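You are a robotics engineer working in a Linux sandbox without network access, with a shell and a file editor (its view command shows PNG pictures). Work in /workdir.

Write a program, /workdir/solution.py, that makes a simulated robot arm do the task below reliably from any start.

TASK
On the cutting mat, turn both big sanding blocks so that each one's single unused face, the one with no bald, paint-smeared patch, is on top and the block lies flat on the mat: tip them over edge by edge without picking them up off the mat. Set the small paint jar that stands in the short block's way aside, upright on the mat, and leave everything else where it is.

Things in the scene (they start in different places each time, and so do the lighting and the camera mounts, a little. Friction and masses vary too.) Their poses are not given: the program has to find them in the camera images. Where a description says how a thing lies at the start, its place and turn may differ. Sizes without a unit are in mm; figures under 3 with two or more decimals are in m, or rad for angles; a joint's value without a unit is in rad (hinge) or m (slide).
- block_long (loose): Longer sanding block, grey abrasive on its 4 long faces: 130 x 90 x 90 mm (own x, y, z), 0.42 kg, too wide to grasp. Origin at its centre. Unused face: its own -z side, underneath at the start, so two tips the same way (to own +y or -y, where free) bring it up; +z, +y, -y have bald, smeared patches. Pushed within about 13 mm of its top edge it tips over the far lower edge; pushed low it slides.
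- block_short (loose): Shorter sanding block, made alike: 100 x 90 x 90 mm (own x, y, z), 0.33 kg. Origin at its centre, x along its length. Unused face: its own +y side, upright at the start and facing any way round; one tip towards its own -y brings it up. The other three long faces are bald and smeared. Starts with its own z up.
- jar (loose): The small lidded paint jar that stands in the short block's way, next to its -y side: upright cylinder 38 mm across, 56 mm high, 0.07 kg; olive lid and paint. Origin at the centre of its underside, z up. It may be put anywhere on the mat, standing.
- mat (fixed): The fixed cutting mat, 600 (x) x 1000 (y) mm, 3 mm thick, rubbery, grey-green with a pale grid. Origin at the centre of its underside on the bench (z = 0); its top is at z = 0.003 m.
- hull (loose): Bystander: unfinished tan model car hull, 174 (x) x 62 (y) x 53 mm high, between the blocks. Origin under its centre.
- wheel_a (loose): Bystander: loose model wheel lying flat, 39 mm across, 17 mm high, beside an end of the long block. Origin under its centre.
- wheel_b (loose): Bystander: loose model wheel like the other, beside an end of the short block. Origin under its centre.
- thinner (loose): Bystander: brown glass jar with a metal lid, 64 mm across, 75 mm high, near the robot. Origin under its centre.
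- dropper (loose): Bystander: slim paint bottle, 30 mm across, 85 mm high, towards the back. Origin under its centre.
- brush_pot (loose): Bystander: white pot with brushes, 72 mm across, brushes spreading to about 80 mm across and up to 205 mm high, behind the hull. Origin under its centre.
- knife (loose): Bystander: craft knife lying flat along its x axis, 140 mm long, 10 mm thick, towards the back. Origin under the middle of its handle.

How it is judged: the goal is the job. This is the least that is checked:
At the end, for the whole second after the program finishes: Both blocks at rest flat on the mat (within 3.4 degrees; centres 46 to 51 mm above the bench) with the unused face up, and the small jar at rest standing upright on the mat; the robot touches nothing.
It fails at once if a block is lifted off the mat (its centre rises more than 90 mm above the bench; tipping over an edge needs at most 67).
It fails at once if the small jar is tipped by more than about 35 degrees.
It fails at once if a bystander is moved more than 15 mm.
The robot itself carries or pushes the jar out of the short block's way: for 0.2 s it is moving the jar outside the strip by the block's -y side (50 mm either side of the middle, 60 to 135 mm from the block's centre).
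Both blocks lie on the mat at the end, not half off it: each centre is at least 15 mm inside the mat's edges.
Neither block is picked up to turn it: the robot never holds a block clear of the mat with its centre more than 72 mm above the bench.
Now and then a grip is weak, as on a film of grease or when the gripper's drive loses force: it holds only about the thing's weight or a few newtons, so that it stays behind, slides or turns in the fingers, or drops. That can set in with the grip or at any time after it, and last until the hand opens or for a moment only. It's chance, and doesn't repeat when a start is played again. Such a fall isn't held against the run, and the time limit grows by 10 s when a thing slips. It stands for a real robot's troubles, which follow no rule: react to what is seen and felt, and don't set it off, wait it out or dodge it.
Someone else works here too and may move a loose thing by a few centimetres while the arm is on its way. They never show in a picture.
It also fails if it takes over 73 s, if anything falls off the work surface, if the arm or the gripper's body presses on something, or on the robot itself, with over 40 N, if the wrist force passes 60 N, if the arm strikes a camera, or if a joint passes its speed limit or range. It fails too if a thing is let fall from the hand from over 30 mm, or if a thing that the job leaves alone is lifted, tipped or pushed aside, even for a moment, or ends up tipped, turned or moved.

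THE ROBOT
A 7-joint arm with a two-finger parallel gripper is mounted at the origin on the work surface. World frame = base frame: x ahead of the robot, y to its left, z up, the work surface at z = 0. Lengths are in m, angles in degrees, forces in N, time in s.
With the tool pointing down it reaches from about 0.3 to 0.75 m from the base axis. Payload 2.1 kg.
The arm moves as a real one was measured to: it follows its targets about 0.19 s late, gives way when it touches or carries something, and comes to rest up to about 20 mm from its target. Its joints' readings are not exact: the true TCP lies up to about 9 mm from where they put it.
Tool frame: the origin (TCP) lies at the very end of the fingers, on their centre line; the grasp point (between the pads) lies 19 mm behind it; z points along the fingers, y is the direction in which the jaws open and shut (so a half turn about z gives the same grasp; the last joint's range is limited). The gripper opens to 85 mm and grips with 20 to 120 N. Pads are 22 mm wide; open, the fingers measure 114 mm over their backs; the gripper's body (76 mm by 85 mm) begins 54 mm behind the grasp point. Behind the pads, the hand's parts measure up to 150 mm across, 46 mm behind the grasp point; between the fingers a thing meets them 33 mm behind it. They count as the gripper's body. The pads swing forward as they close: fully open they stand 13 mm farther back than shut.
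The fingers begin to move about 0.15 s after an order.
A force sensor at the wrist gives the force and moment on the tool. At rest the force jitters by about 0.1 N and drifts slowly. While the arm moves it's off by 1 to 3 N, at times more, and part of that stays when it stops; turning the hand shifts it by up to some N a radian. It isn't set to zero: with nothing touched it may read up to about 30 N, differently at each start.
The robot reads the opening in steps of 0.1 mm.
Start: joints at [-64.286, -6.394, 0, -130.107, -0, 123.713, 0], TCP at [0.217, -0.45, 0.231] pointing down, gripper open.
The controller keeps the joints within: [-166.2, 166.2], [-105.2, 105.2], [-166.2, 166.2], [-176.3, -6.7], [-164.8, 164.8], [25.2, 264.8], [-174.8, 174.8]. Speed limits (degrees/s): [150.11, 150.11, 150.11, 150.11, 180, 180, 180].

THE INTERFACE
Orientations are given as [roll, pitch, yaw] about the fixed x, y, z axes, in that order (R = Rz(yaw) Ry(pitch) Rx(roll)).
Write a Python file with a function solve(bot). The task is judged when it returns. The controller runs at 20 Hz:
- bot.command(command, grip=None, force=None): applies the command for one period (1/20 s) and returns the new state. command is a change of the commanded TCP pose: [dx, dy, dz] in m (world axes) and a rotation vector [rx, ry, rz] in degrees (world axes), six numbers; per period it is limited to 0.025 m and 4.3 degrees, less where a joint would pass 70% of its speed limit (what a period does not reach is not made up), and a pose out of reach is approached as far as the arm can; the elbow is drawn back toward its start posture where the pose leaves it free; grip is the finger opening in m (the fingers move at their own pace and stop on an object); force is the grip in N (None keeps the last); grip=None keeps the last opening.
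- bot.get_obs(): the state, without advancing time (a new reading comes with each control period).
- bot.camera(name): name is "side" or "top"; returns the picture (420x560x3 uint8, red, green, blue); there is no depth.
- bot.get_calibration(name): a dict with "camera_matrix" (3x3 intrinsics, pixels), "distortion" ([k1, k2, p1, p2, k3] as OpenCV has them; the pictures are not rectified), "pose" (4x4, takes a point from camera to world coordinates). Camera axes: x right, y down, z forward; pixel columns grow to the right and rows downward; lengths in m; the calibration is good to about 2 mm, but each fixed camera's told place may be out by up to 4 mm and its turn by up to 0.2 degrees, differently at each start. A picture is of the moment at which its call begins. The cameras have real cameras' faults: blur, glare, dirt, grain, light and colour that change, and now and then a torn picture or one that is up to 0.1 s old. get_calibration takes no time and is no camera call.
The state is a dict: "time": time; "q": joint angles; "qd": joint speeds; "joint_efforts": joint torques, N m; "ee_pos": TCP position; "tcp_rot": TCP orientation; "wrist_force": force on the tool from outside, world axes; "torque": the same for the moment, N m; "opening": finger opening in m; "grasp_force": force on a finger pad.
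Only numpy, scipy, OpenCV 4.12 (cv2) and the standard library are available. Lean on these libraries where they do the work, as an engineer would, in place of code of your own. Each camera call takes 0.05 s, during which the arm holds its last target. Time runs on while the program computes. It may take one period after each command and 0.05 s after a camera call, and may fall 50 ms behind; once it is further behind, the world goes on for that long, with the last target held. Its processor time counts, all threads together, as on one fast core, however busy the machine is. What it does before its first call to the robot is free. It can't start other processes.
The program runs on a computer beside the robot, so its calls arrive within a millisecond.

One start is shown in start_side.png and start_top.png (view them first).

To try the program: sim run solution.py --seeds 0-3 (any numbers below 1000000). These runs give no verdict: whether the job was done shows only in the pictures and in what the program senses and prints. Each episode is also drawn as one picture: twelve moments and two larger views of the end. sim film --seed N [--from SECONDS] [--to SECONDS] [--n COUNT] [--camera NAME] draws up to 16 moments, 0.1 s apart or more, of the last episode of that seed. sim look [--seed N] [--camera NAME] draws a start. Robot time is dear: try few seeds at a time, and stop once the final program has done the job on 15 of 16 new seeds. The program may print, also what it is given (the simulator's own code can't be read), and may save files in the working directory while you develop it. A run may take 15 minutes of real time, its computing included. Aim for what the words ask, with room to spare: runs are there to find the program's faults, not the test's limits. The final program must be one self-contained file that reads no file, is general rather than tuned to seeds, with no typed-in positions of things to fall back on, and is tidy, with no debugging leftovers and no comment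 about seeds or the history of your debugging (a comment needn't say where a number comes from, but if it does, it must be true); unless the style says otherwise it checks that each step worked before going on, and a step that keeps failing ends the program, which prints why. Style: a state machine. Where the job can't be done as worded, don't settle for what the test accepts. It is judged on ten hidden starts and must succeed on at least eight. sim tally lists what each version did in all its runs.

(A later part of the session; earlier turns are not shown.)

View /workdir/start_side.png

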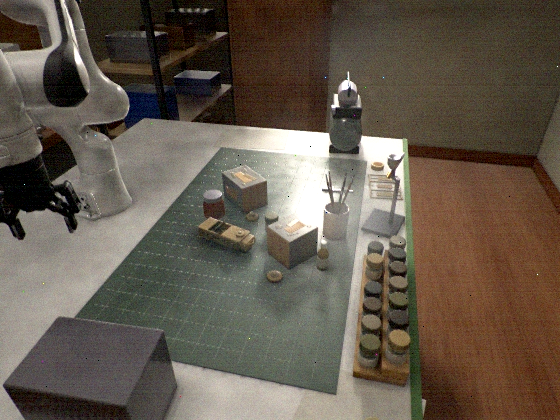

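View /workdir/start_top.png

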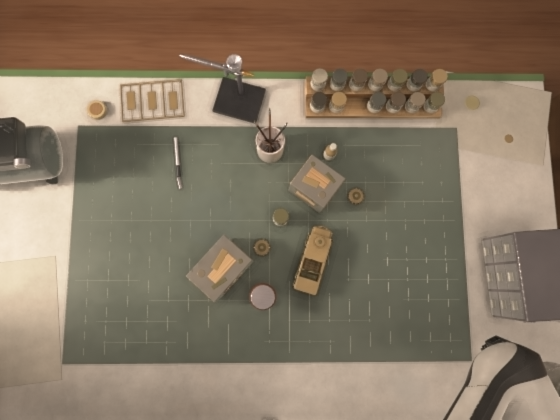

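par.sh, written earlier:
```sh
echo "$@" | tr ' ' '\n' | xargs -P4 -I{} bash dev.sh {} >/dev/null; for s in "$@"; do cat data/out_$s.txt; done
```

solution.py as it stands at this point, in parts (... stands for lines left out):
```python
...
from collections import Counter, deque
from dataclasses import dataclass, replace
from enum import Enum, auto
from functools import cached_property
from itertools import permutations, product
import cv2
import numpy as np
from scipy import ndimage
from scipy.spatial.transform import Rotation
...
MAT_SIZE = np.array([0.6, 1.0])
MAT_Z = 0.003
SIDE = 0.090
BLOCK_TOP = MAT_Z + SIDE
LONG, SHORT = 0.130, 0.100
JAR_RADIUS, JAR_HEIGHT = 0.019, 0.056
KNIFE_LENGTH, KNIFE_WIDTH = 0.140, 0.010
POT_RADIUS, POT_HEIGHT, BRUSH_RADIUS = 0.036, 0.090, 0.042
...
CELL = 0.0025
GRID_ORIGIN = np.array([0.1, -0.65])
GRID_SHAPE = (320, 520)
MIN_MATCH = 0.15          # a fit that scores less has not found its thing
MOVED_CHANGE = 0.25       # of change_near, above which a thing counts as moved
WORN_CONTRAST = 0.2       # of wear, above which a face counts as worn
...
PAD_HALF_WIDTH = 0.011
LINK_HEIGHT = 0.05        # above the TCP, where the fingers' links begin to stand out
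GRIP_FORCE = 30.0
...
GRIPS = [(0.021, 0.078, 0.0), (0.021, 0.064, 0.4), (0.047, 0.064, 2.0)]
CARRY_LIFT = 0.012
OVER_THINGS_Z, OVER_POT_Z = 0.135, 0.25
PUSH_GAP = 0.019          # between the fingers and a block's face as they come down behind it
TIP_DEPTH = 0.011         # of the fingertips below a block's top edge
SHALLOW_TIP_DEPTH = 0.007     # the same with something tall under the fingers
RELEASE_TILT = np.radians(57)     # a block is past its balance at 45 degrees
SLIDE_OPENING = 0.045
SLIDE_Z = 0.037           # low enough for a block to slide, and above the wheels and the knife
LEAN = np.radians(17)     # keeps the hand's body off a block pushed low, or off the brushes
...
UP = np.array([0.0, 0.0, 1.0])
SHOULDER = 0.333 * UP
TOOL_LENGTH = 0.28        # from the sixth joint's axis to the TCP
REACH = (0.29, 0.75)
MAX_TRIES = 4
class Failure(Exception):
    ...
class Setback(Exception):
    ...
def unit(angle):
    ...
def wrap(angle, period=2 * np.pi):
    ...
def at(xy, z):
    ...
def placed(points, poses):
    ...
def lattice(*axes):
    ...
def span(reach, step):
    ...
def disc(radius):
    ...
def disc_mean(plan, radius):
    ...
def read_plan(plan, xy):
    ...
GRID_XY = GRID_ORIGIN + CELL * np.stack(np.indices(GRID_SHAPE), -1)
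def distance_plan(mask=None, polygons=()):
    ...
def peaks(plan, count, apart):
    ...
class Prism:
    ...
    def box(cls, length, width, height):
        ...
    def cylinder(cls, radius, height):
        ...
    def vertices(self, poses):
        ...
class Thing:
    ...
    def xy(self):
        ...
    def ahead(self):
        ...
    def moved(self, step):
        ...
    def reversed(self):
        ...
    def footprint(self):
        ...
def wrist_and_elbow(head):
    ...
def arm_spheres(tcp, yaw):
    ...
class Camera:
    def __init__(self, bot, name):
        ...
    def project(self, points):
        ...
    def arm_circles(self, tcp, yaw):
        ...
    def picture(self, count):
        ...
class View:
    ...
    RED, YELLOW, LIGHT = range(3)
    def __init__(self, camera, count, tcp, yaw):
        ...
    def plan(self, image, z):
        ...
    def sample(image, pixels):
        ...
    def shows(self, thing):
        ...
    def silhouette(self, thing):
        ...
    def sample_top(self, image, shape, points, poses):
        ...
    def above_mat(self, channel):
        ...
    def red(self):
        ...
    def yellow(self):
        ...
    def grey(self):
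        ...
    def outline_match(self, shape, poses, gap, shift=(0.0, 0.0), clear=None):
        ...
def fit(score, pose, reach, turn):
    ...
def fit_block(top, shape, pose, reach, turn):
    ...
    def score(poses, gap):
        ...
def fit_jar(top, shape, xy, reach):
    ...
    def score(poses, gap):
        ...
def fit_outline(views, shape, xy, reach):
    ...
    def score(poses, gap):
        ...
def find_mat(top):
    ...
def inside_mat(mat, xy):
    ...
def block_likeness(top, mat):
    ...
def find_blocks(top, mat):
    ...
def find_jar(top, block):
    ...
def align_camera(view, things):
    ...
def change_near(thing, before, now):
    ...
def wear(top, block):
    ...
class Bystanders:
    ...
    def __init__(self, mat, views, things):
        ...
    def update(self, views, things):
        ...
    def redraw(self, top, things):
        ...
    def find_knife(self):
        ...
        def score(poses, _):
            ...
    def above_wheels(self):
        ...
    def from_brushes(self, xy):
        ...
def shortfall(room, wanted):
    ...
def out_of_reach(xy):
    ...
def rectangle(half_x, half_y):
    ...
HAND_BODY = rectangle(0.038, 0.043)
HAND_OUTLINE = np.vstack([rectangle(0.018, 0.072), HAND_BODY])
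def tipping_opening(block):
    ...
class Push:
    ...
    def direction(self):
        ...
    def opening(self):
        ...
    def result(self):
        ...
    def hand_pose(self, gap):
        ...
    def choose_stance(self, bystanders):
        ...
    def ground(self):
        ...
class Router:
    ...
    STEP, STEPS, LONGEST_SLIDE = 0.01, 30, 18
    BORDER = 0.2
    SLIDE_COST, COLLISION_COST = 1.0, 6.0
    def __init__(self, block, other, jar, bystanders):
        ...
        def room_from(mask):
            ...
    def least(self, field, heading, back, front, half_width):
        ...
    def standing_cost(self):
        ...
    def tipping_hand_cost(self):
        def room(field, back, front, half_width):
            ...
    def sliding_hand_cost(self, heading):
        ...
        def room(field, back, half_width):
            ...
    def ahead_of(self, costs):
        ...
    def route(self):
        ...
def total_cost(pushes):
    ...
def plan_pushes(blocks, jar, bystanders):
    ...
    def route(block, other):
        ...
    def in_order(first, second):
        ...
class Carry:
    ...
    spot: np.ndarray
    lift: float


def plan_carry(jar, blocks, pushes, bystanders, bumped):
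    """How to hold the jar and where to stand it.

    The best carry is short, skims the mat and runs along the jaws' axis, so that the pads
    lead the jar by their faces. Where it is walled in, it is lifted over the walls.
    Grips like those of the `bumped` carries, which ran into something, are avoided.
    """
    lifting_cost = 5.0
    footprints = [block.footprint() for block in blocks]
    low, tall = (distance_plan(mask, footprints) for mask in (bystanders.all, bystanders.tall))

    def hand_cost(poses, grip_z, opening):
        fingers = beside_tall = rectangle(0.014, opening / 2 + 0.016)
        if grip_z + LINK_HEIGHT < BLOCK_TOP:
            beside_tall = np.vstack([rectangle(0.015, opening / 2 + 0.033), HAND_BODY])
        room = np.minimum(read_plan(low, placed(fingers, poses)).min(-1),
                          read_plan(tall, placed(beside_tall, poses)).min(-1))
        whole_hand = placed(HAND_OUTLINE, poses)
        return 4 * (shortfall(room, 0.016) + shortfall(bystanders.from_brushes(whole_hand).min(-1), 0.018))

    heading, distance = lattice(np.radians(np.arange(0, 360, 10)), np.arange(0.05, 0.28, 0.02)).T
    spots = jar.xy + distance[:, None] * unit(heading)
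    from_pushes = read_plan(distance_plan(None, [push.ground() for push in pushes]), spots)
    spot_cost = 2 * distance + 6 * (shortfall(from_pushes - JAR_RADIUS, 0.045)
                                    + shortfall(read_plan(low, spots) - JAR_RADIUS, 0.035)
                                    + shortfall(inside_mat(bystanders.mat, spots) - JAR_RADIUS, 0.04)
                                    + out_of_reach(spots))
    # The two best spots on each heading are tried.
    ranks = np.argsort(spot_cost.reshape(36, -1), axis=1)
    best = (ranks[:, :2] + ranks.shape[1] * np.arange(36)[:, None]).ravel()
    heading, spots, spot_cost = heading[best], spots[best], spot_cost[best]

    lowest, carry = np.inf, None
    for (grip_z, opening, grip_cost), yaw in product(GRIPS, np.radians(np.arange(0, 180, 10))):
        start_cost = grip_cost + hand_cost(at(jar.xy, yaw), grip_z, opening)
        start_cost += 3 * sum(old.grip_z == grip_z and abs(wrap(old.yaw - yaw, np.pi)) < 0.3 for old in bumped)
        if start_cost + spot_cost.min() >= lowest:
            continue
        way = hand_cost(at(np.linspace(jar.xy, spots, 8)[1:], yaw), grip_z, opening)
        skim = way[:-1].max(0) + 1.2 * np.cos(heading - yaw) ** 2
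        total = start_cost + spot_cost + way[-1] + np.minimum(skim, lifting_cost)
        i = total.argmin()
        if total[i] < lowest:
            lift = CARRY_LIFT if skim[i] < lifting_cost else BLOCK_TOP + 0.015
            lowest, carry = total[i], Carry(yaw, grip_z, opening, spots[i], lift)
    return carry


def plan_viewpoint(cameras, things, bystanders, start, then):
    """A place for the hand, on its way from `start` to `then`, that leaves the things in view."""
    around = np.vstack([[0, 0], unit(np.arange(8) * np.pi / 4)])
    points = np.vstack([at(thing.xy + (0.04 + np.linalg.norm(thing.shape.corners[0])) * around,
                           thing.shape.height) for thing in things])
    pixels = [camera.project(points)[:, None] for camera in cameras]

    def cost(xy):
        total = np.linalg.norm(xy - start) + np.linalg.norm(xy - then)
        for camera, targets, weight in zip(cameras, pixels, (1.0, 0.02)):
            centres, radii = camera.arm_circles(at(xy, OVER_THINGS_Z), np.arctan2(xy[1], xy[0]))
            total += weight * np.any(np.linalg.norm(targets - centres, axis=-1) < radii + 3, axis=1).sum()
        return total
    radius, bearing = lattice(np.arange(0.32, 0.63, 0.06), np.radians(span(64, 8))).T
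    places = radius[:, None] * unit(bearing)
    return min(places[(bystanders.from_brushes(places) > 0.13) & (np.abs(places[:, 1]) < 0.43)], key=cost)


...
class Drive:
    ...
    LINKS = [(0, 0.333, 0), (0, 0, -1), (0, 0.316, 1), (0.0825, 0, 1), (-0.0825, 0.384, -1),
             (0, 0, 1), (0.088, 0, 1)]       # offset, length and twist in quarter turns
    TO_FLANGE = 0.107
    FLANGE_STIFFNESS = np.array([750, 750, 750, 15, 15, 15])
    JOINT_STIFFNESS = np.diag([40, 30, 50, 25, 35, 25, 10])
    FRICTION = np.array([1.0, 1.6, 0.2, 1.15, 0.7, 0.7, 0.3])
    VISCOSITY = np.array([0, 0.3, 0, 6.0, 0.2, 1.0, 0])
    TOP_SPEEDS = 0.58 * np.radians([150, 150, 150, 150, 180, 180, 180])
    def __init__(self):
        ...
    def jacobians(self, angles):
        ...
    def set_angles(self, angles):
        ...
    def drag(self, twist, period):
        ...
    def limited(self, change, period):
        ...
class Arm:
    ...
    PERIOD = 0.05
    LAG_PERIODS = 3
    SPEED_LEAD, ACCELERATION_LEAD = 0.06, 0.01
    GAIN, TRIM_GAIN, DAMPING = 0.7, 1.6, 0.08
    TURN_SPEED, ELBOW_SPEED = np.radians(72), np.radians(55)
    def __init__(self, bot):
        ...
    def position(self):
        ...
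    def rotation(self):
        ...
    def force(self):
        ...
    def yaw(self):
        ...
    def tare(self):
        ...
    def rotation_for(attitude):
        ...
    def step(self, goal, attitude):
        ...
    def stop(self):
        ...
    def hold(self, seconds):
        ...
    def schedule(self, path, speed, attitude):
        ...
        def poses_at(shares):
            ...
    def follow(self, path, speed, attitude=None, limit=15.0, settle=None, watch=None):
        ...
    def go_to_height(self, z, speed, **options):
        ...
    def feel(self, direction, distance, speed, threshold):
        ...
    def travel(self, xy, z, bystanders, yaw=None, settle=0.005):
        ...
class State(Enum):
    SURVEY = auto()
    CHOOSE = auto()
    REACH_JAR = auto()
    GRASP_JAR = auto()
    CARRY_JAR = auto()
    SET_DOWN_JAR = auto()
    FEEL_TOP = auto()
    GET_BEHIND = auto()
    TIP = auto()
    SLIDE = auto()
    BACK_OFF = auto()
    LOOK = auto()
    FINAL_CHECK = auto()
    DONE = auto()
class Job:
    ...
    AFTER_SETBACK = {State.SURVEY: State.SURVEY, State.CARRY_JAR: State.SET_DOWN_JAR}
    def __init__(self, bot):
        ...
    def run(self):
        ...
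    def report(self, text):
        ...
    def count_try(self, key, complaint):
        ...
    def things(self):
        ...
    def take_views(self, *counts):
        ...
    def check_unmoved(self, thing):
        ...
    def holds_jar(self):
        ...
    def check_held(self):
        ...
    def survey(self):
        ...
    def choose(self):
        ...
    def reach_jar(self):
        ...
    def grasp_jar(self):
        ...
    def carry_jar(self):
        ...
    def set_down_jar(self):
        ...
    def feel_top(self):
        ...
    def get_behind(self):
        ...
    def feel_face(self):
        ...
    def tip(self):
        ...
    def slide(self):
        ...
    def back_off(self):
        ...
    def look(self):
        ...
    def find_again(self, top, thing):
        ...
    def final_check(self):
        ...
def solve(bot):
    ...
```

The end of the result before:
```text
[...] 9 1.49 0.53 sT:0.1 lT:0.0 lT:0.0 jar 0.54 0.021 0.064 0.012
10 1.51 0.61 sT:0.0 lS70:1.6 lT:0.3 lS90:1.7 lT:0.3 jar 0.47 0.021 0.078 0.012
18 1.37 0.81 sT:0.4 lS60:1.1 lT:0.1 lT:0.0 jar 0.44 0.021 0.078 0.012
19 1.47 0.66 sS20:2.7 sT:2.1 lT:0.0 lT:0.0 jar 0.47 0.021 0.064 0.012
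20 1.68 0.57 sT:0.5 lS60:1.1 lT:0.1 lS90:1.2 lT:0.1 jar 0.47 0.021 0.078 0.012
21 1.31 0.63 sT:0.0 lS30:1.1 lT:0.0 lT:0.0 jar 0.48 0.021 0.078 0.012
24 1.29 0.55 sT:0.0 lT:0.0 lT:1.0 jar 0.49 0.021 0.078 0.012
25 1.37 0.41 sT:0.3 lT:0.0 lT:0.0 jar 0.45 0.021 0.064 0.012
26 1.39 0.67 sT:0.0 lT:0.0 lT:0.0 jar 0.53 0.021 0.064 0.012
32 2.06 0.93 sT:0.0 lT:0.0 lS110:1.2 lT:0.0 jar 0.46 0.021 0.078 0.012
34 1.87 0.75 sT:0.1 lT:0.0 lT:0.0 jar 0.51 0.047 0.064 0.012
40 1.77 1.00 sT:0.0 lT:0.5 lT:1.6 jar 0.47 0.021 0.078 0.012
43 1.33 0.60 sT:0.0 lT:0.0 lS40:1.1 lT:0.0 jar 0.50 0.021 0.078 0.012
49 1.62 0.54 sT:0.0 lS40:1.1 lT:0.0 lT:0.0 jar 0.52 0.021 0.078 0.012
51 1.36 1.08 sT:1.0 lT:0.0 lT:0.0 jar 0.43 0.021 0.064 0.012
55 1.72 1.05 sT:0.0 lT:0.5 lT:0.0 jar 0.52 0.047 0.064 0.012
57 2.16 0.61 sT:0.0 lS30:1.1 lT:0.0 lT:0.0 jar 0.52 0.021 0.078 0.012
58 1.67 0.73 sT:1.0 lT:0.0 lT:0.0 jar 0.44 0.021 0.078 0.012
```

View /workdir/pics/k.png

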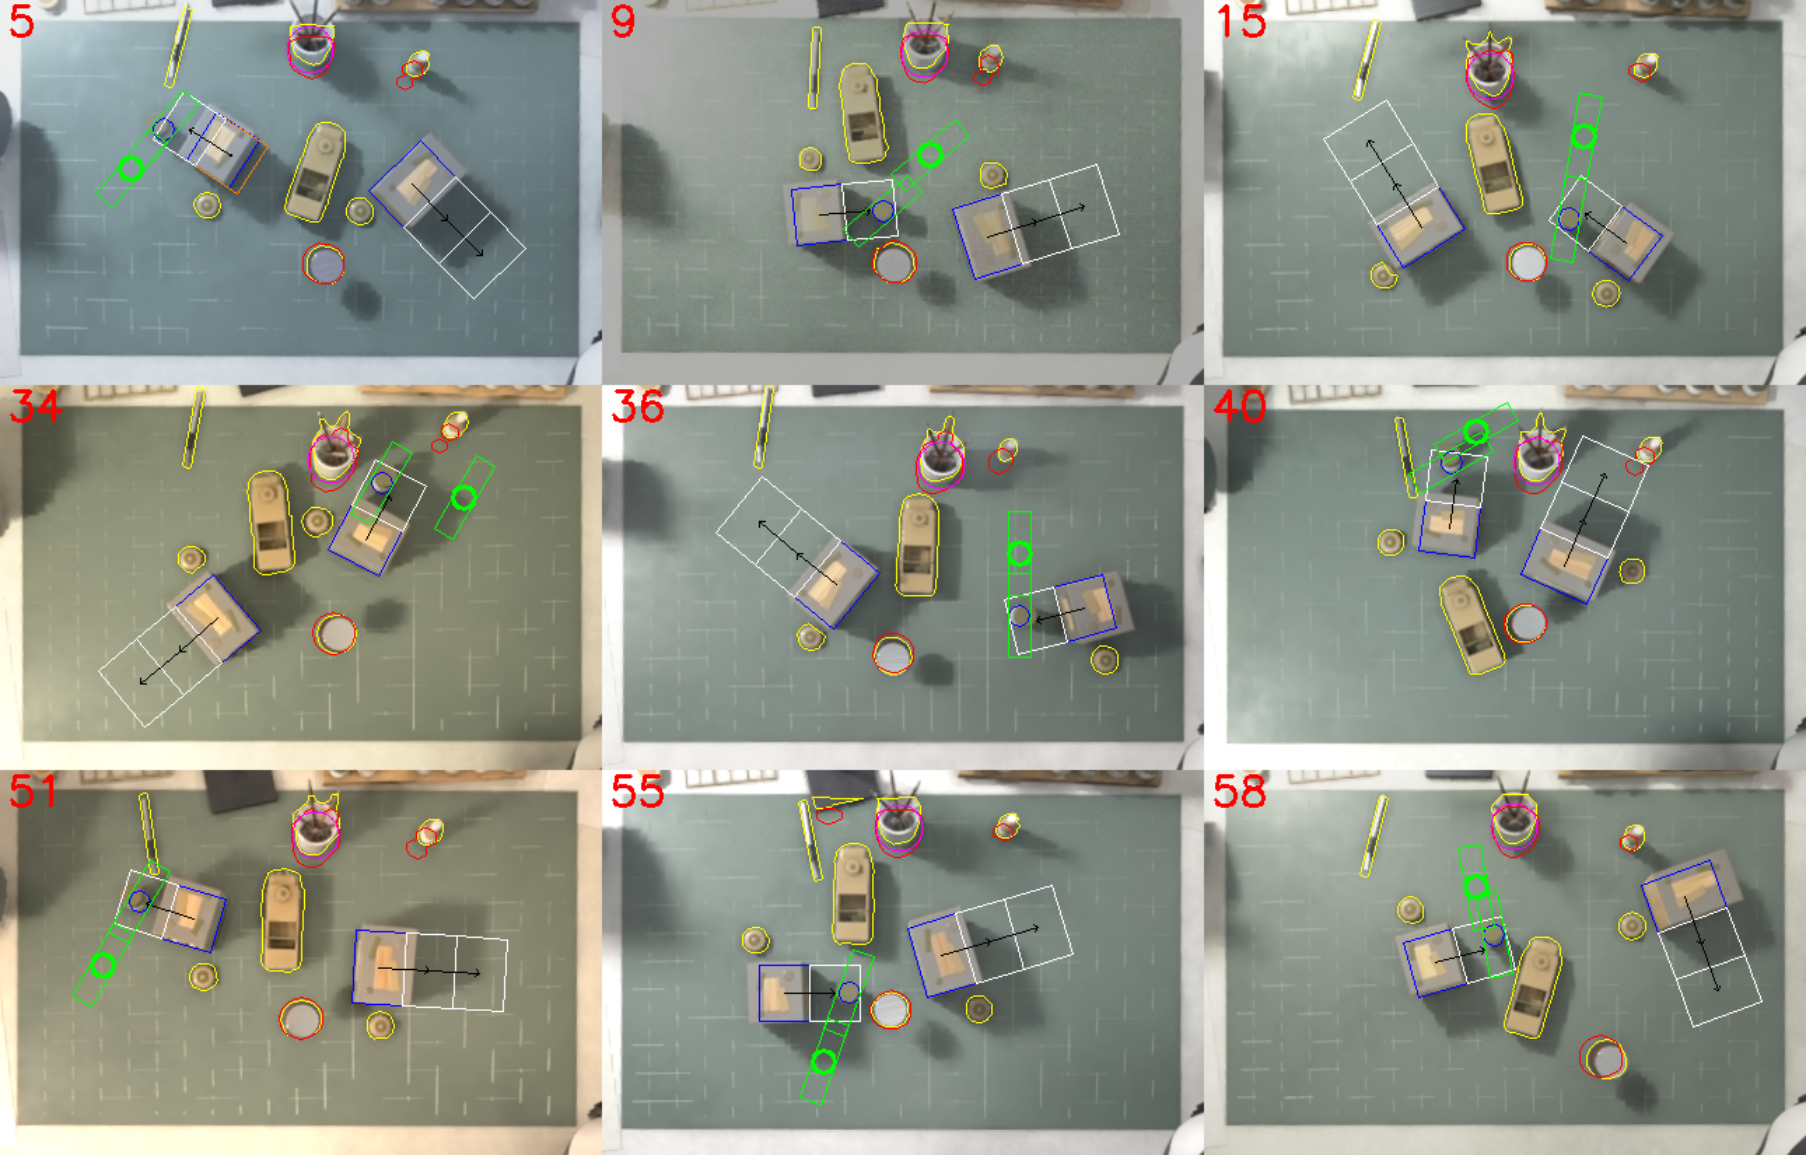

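```bash
cd /workdir; python3 - <<'E'
exec(open('ed.py').read())
between('''    The best carry is short''','''    heading, distance = lattice''','''    The best carry is short, skims the mat and runs along the jaws' axis, so that the pads lead
    the jar by their faces. It goes higher only to pass over things. Grips like those of the
    `bumped` carries, which ran into something, are avoided.
    """
    footprints = [block.footprint() for block in blocks]
    from_all, from_bulky, from_tall, from_blocks = (
        distance_plan(mask, footprints)
        for mask in (bystanders.all, bystanders.above_wheels(), bystanders.tall, None))
    lifts = [(CARRY_LIFT, from_all, 0.0), (0.025, from_bulky, 0.8), (BLOCK_TOP + 0.015, None, 5.0)]

    def hand_cost(poses, grip_z, opening, from_obstacles):
        parts = []
        if from_obstacles is not None:
            parts.append((from_obstacles, rectangle(0.014, opening / 2 + 0.016)))
            if grip_z + LINK_HEIGHT < BLOCK_TOP:
                parts += [(from_tall, rectangle(0.015, opening / 2 + 0.033)), (from_blocks, HAND_BODY)]
        rooms = [read_plan(plan, placed(points, poses)).min(-1) for plan, points in parts]
        rooms.append(bystanders.from_brushes(placed(HAND_OUTLINE, poses)).min(-1))
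        return 4 * shortfall(np.min(rooms, axis=0), 0.016)

''')
rep("shortfall(read_plan(low, spots) - JAR_RADIUS, 0.035)","shortfall(read_plan(from_all, spots) - JAR_RADIUS, 0.035)")
between('''    lowest, carry = np.inf, None''','''def plan_viewpoint''','''    lowest, carry = np.inf, None
    for (grip_z, opening, grip_cost), yaw in product(GRIPS, np.radians(np.arange(0, 180, 10))):
        cost = spot_cost + grip_cost + hand_cost(at(jar.xy, yaw), grip_z, opening, from_all)
        cost += 3 * sum(old.grip_z == grip_z and abs(wrap(old.yaw - yaw, np.pi)) < 0.3 for old in bumped)
        cost += hand_cost(at(spots, yaw), grip_z, opening, from_all) + 1.2 * np.cos(heading - yaw) ** 2
        way = at(np.linspace(jar.xy, spots, 9)[1:-1], yaw)
        for lift, from_obstacles, lift_cost in lifts:
            if cost.min() + lift_cost >= lowest:
                break
            total = cost + lift_cost + hand_cost(way, grip_z, opening, from_obstacles).max(0)
            if total.min() < lowest:
                lowest, carry = total.min(), Carry(yaw, grip_z, opening, spots[total.argmin()], lift)
    return carry


''')
save()
E
for a in 0 20 40; do python3 off.py $a > data/o$a.txt 2>&1 & done; wait; cat data/o{0,20,40}.txt | grep -vE '0.021 0.078 0.012'; bash par.sh 34 40 11 8 100 101 102 103 | grep -v 'plan_pushes $\|^1 run\|drawn'
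```

```text
19 1.46 0.74 sS20:2.7 sT:2.1 lT:0.0 lT:0.0 jar 0.47 0.021 0.064 0.012
25 1.28 0.44 sT:0.3 lT:0.0 lT:0.0 jar 0.45 0.021 0.064 0.012
26 1.68 0.93 sT:0.0 lT:0.0 lT:0.0 jar 0.53 0.021 0.064 0.012
34 1.90 0.61 sT:0.1 lT:0.0 lT:0.0 jar 0.51 0.047 0.064 0.012
40 1.39 0.85 sT:0.0 lT:0.5 lT:1.6 jar 0.47 0.021 0.078 0.025
51 1.34 0.96 sT:1.0 lT:0.0 lT:0.0 jar 0.43 0.021 0.064 0.012
seed 34: ran (44.63 s, 1.33 s of it while the program computed)
  peaks (forces smoothed over 0.04 s; joint_speed as a share of its limit): {'wrist_N': 11.84, 'joint_speed': 0.45}
  printed:
             plan_pushes sT:0.1 lT:0.0 lT:0.0
             change_near jar 0.12
             feel down z=46.1 open 36.7
             moved jar ahead 8 side 1 turn 0.0 [ 0.684 -0.266  0.   ]
             plan_pushes sT:0.0 lT:0.0 lT:0.0
             feel down z=91.4 open 48.0
             change_near short block 0.07
             feel ahead err=1.7 open 48.0
     23.7 s  the short block went over
             moved short block ahead 91 side 0 turn -0.7 [ 0.639 -0.161  4.198]
             moved jar ahead -4 side 4 turn 0.0 [ 0.687 -0.271  0.   ]
             plan_pushes lT:0.0 lT:0.0
             feel down z=85.3 open 72.0
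             change_near long block 0.05
             feel ahead err=-3.5 open 72.0
     34.7 s  the long block went over
             moved long block ahead 94 side 0 turn 0.0 [0.359 0.219 0.697]
             plan_pushes lT:0.0
             change_near long block 0.07
             feel ahead err=-2.7 open 72.0
     43.2 s  the long block went over
             moved long block ahead 95 side 0 turn -1.3 [0.3   0.294 0.674]
             wear long block 0.01
             wear short block 0.00
     43.3 s  both unused faces are up and the jar stands aside
    survey@0.0 reach_j@1.1 grasp_j@5.2 carry_j@6.2 set_dow@8.2 back_of@9.0 look@10.3 feel_to@12.5 get_beh@16.4 tip@18.4 back_of@21.3 look@21.7 feel_to@23.9 get_beh@27.2 tip@29.9 back_of@32.6 look@33.0 get_beh@34.8 tip@37.9 back_of@40.7 look@41.1 final_c@43.3
seed 40: ran (43.9 s, 1.8 s of it while the program computed)
  peaks (forces smoothed over 0.04 s; joint_speed as a share of its limit): {'wrist_N': 10.19, 'joint_speed': 0.37}
  printed:
             plan_pushes sT:0.0 lT:0.3 lT:1.6
             change_near jar 0.08
             feel down z=20.1 open 37.4
             moved jar ahead 3 side -3 turn 0.0 [0.666 0.265 0.   ]
             plan_pushes sT:0.0 lS20:1.4 lS20:1.3 lT:0.9 lT:0.0
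             feel down z=91.9 open 48.0
             change_near short block 0.07
             feel ahead err=9.1 open 48.0
     26.4 s  the short block went over
             moved short block ahead 89 side -3 turn -0.7 [0.667 0.085 4.582]
             plan_pushes lT:0.0 lT:3.2
             feel down z=85.9 open 72.0
             change_near long block 0.07
             feel ahead err=9.2 open 72.0
     37.1 s  the long block went over
             moved long block ahead 95 side -1 turn -1.4 [ 0.6   -0.143  4.319]
             plan_pushes lT:10.6
     37.2 s  CHOOSE: there is no room to turn the long block without disturbing something
             plan_pushes lT:10.6
     38.5 s  CHOOSE: there is no room to turn the long block without disturbing something
             plan_pushes lT:10.6
     39.8 s  CHOOSE: there is no room to turn the long block without disturbing something
             plan_pushes lT:10.7
     41.2 s  CHOOSE: there is no room to turn the long block without disturbing something
             plan_pushes lT:10.6
     42.5 s  CHOOSE: there is no room to turn the long block without disturbing something
    Stopped: CHOOSE keeps failing: there is no room to turn the long block without disturbing something
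    survey@0.0 reach_j@1.2 grasp_j@7.6 carry_j@8.8 set_dow@11.3 back_of@12.5 look@14.0 feel_to@15.7 get_beh@18.7 tip@20.6 back_of@23.9 look@24.2 feel_to@26.5 get_beh@29.7 tip@31.6 back_of@34.9 look@35.3 back_of@37.2 look@37.4 back_of@38.5 look@38.7 back_of@39.8 look@40.1 back_of@41.2 look@41.4
seed 11: ran (43.32 s, 1.12 s of it while the program computed)
  peaks (forces smoothed over 0.04 s; joint_speed as a share of its limit): {'wrist_N': 12.47, 'joint_speed': 0.37}
  printed:
             plan_pushes sT:0.0 lT:0.0 lT:0.0
             change_near jar 0.09
             feel down z=19.6 open 37.4
             moved jar ahead 4 side -1 turn 0.0 [ 0.406 -0.16   0.   ]
             plan_pushes sT:0.0 lT:0.0 lT:0.0
             feel down z=91.4 open 48.0
             change_near short block 0.10
             feel ahead err=-1.3 open 48.0
     22.4 s  the short block went over
             moved short block ahead 99 side -1 turn -0.7 [ 0.439 -0.286 -0.805]
             plan_pushes lT:0.0 lT:0.0
             feel down z=85.3 open 72.0
             change_near long block 0.07
             feel ahead err=7.8 open 72.0
     33.7 s  the long block went over
             moved long block ahead 94 side -0 turn -0.7 [0.434 0.205 4.342]
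             plan_pushes lT:0.0
             change_near long block 0.04
             feel ahead err=7.4 open 72.0
     41.9 s  the long block went over
             moved long block ahead 93 side 1 turn -0.6 [0.52  0.169 4.331]
             wear long block 0.02
             wear short block 0.01
     42.0 s  both unused faces are up and the jar stands aside
    survey@0.0 reach_j@1.1 grasp_j@5.1 carry_j@6.3 set_dow@8.2 back_of@8.9 look@10.4 feel_to@12.3 get_beh@15.4 tip@17.4 back_of@20.2 look@20.6 feel_to@22.6 get_beh@26.2 tip@28.5 back_of@31.7 look@32.1 get_beh@33.8 tip@36.6 back_of@39.8 look@40.2 final_c@42.0
seed 8: ran (41.81 s, 1.11 s of it while the program computed)
  peaks (forces smoothed over 0.04 s; joint_speed as a share of its limit): {'wrist_N': 10.22, 'joint_speed': 0.52}
  printed:
             plan_pushes sT:0.0 lT:0.0 lT:0.0
             change_near jar 0.05
             feel down z=19.7 open 37.4
             moved jar ahead 5 side 1 turn 0.0 [ 0.618 -0.198  0.   ]
             plan_pushes sT:0.0 lT:0.0 lT:0.0
             feel down z=91.8 open 48.0
             change_near short block 0.05
             feel ahead err=-1.1 open 48.0
     22.4 s  the short block went over
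             moved short block ahead 93 side -1 turn -0.7 [ 0.555 -0.307 -1.595]
             plan_pushes lT:0.0 lT:0.0
             feel down z=85.6 open 72.0
             change_near long block 0.05
             feel ahead err=-2.7 open 72.0
     32.6 s  the long block went over
             moved long block ahead 90 side 1 turn 0.0 [0.382 0.182 1.308]
             plan_pushes lT:0.0
             change_near long block 0.06
             feel ahead err=-2.2 open 72.0
     40.4 s  the long block went over
             moved long block ahead 91 side -2 turn -1.3 [0.294 0.205 1.285]
             wear long block 0.03
             wear short block 0.02
     40.5 s  both unused faces are up and the jar stands aside
    survey@0.0 reach_j@1.1 grasp_j@5.1 carry_j@6.3 set_dow@8.2 back_of@8.9 look@10.4 feel_to@12.2 get_beh@15.4 tip@17.4 back_of@20.2 look@20.6 feel_to@22.6 get_beh@25.8 tip@27.8 back_of@30.6 look@31.0 get_beh@32.7 tip@35.6 back_of@38.4 look@38.8 final_c@40.5
seed 100: ran (41.36 s, 1.16 s of it while the program computed)
  peaks (forces smoothed over 0.04 s; joint_speed as a share of its limit): {'wrist_N': 16.42, 'joint_speed': 0.53}
  printed:
             plan_pushes sT:0.0 lT:0.0 lT:0.0
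             change_near jar 0.17
             feel down z=18.9 open 37.4
             plan_pushes sT:0.0 lT:0.0 lT:0.0
             feel down z=91.0 open 48.0
             change_near short block 0.08
             feel ahead err=0.1 open 48.0
     21.8 s  the short block went over
             moved short block ahead 89 side 1 turn 0.0 [ 0.371 -0.344  2.712]
             plan_pushes lT:0.0 lT:0.0
             feel down z=85.7 open 72.0
             change_near long block 0.06
             feel ahead err=-6.4 open 72.0
     32.4 s  the long block went over
             moved long block ahead 93 side 1 turn -0.7 [0.431 0.221 2.05 ]
             plan_pushes lT:0.0
             change_near long block 0.06
             feel ahead err=-6.0 open 72.0
     39.9 s  the long block went over
             moved long block ahead 87 side 0 turn -1.3 [0.353 0.183 2.027]
             wear long block 0.02
             wear short block 0.02
     40.0 s  both unused faces are up and the jar stands aside
    survey@0.0 reach_j@1.0 grasp_j@4.8 carry_j@6.0 set_dow@7.8 back_of@8.6 look@10.1 feel_to@11.6 get_beh@14.6 tip@16.6 back_of@19.4 look@19.8 feel_to@21.9 get_beh@25.8 tip@27.8 back_of@30.4 look@30.8 get_beh@32.5 tip@35.3 back_of@38.0 look@38.4 final_c@40.0
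seed 101: stopped at 71.53 s: the program stopped with an error, or used up its computing time (71.53 s, 1.53 s of it while the program computed)
  peaks (forces smoothed over 0.04 s; joint_speed as a share of its limit): {'wrist_N': 7.75, 'joint_speed': 0.56}
  printed:
    Traceback (most recent call last):
      File "/workdir/dev_101.py", line 1367, in solve
        try:_solve(B())
            ~~~~~~^^^^^
      File "/workdir/dev_101.py", line 1322, in solve
        Job(bot).run()
        ~~~~~~~~~~~~^^
      File "/workdir/dev_101.py", line 1084, in run
        state = getattr(self, state.name.lower())()
      File "/workdir/dev_101.py", line 1353, in h
        _cur[0]=n;_LOG['ev'].append((s.arm.bot.get_obs()['time'],n,s.things if s.jar is None else [t.pose.copy() for t in s.things]));return f(s)
                                                                                                                                             ~^^^
      File "/workdir/dev_101.py", line 1223, in get_behind
        arm.go_to_height(self.top_touch[2] - depth, 0.05, limit=5.0, settle=0.002)
        ~~~~~~~~~~~~~~~~^^^^^^^^^^^^^^^^^^^^^^^^^^^^^^^^^^^^^^^^^^^^^^^^^^^^^^^^^^
      File "/workdir/dev_101.py", line 997, in go_to_height
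        self.follow([at(self.goal[:2], z)], speed, **options)
        ~~~~~~~~~~~^^^^^^^^^^^^^^^^^^^^^^^^^^^^^^^^^^^^^^^^^^
      File "/workdir/dev_101.py", line 984, in follow
        self.step(*pose)
        ~~~~~~~~~^^^^^^^
      File "/workdir/dev_101.py", line 1360, in _h
        if s.state['time']>71.5 and not _LOG.get('d'): _LOG['d']=1;_pk.dump(_LOG,open('data/run_101.pkl','wb'))
                                                                   ~~~~~~~~^^^^^^^^^^^^^^^^^^^^^^^^^^^^^^^^^^^^
    OSError: [Errno 27] File too large
    
    During handling of the above exception, another exception occurred:
    
    Traceback (most recent call last):
      File "/workdir/dev_101.py", line 1371, in solve
        _pk.dump(_LOG,open('data/run_101.pkl','wb'))
        ~~~~~~~~^^^^^^^^^^^^^^^^^^^^^^^^^^^^^^^^^^^^
    OSError: [Errno 27] File too large
             plan_pushes sT:0.0 lS20:2.0 lS120:2.4 lT:0.6 lS90:1.3 lT:0.6
             change_near jar 0.14
             feel down z=18.9 open 37.6
             moved long block ahead -5 side -1 turn -4.2 [ 0.54  -0.129  1.099]
             moved jar ahead -3 side 3 turn 0.0 [0.582 0.042 0.   ]
             plan_pushes sT:0.1 lS20:3.2 lS120:2.2 lT:0.8 lS30:1.1 lT:0.7
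             feel down z=91.9 open 48.0
             change_near short block 0.11
             feel ahead err=6.4 open 48.0
     25.3 s  the short block went over
             moved short block ahead 99 side -2 turn -2.0 [0.68  0.112 3.719]
             moved long block ahead 5 side 1 turn 4.0 [ 0.536 -0.125  1.169]
             plan_pushes lS110:1.2 lT:0.5 lS60:1.1 lT:0.0
             change_near long block 0.05
             feel ahead err=6.2 open 45.0
     36.9 s  the long block slid 112 mm
             moved long block ahead -112 side 4 turn -0.7 [ 0.64  -0.166  1.157]
             plan_pushes lT:0.5 lS50:1.3 lT:0.0
             feel down z=86.6 open 72.0
             change_near long block 0.05
             feel ahead err=-2.7 open 72.0
     47.8 s  the long block went over
             moved long block ahead 103 side 1 turn 0.7 [ 0.546 -0.125  1.169]
             plan_pushes lS20:1.9 lS60:1.4 lT:0.2
             change_near long block 0.08
             feel ahead err=8.4 open 45.0
     58.0 s  the long block slid 19 mm
             moved long block ahead -0 side -19 turn 0.0 [ 0.538 -0.143  1.169]
             plan_pushes lS60:1.2 lT:0.2
             change_near long block 0.04
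             feel ahead err=3.6 open 45.0
     69.0 s  the long block slid 57 mm
             moved long block ahead -57 side 1 turn 0.0 [ 0.591 -0.165  1.169]
             plan_pushes lT:0.7
             change_near long block 0.05
    survey@0.0 reach_j@1.2 grasp_j@7.5 carry_j@8.8 set_dow@10.7 back_of@11.4 look@12.9 feel_to@15.0 get_beh@17.7 tip@19.7 back_of@22.8 look@23.2 get_beh@25.4 slide@30.7 back_of@33.8 look@35.1 feel_to@37.0 get_beh@40.3 tip@43.0 back_of@45.8 look@46.1 get_beh@47.9 slide@53.2 back_of@55.1 look@56.3 get_beh@58.1 slide@63.9 back_of@66.2 look@67.4 get_beh@69.1
seed 102: ran (52.18 s, 1.43 s of it while the program computed)
  peaks (forces smoothed over 0.04 s; joint_speed as a share of its limit): {'wrist_N': 10.13, 'joint_speed': 0.55}
  printed:
             plan_pushes sT:0.0 lS50:1.1 lT:0.0 lT:0.0
             change_near jar 0.07
             feel down z=19.4 open 37.4
             moved jar ahead 8 side -1 turn 0.0 [ 0.555 -0.119  0.   ]
             plan_pushes sT:0.0 lT:0.0 lS50:1.1 lT:0.0
             feel down z=91.8 open 48.0
             change_near short block 0.12
             feel ahead err=-14.0 open 48.0
     22.0 s  the short block went over
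             moved short block ahead 93 side 0 turn 0.0 [ 0.534 -0.25  -0.864]
             plan_pushes lS50:1.1 lT:0.0 lT:0.0
             change_near long block 0.03
             feel ahead err=-2.7 open 45.0
     32.0 s  the long block slid 49 mm
             moved long block ahead -1 side -49 turn -0.7 [0.435 0.245 4.113]
             plan_pushes lT:0.0 lT:0.0
             feel down z=85.6 open 72.0
             change_near long block 0.05
             feel ahead err=5.4 open 72.0
     42.7 s  the long block went over
             moved long block ahead 95 side 1 turn 0.0 [0.513 0.191 4.113]
             plan_pushes lT:0.3
             change_near long block 0.07
             feel ahead err=4.1 open 72.0
     50.7 s  the long block went over
             moved long block ahead 92 side -0 turn -1.3 [0.588 0.137 4.09 ]
             wear long block 0.03
             wear short block 0.00
     50.8 s  both unused faces are up and the jar stands aside
    survey@0.0 reach_j@1.1 grasp_j@5.2 carry_j@6.4 set_dow@8.3 back_of@9.0 look@10.5 feel_to@12.4 get_beh@15.5 tip@17.4 back_of@19.8 look@20.1 get_beh@22.2 slide@27.4 back_of@29.3 look@30.6 feel_to@32.2 get_beh@35.6 tip@37.5 back_of@40.6 look@41.0 get_beh@42.8 tip@45.6 back_of@48.6 look@49.0 final_c@50.8
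seed 103: ran (66.64 s, 1.74 s of it while the program computed)
  peaks (forces smoothed over 0.04 s; joint_speed as a share of its limit): {'wrist_N': 9.66, 'joint_speed': 0.64}
  printed:
             plan_pushes sS100:1.5 sT:0.3 lT:0.0 lT:0.3
             change_near jar 0.07
             feel down z=19.8 open 37.4
             moved jar ahead 8 side -8 turn 0.0 [0.289 0.419 0.   ]
             plan_pushes sS100:1.5 sT:0.3 lT:0.0 lT:0.3
             change_near short block 0.03
             feel ahead err=4.7 open 45.0
     26.4 s  the short block slid 99 mm
             moved short block ahead -99 side 3 turn -1.3 [0.552 0.332 1.559]
             plan_pushes sT:0.8 lT:0.0 lT:0.3
             feel down z=92.7 open 48.0
             change_near short block 0.03
             feel ahead err=-4.7 open 48.0
     36.6 s  the short block went over
             moved short block ahead 92 side 1 turn 0.7 [0.46  0.332 1.571]
             plan_pushes lT:0.0 lT:0.3
             feel down z=86.3 open 72.0
             change_near long block 0.10
             feel ahead err=9.7 open 72.0
     47.3 s  the long block went over
             moved long block ahead 94 side 2 turn -3.5 [ 0.604 -0.194  4.029]
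             plan_pushes lS20:1.1 lT:0.0
             change_near long block 0.11
             feel ahead err=-6.7 open 45.0
     56.8 s  the long block slid 19 mm
             moved long block ahead -19 side 1 turn 0.0 [ 0.589 -0.183  4.029]
             plan_pushes lT:0.0
             change_near long block 0.08
             feel ahead err=8.0 open 72.0
     65.2 s  the long block went over
             moved long block ahead 89 side -2 turn -0.7 [ 0.658 -0.239  4.017]
             wear long block 0.03
             wear short block 0.01
     65.3 s  both unused faces are up and the jar stands aside
    survey@0.0 reach_j@1.1 grasp_j@7.6 carry_j@8.8 set_dow@11.4 back_of@12.2 look@13.7 get_beh@15.3 slide@20.6 back_of@23.5 look@24.8 feel_to@26.6 get_beh@29.7 tip@31.6 back_of@34.4 look@34.7 feel_to@36.8 get_beh@40.0 tip@42.0 back_of@45.3 look@45.6 get_beh@47.4 slide@52.5 back_of@53.8 look@55.0 get_beh@56.9 tip@59.9 back_of@63.1 look@63.5 final_c@65.3
```

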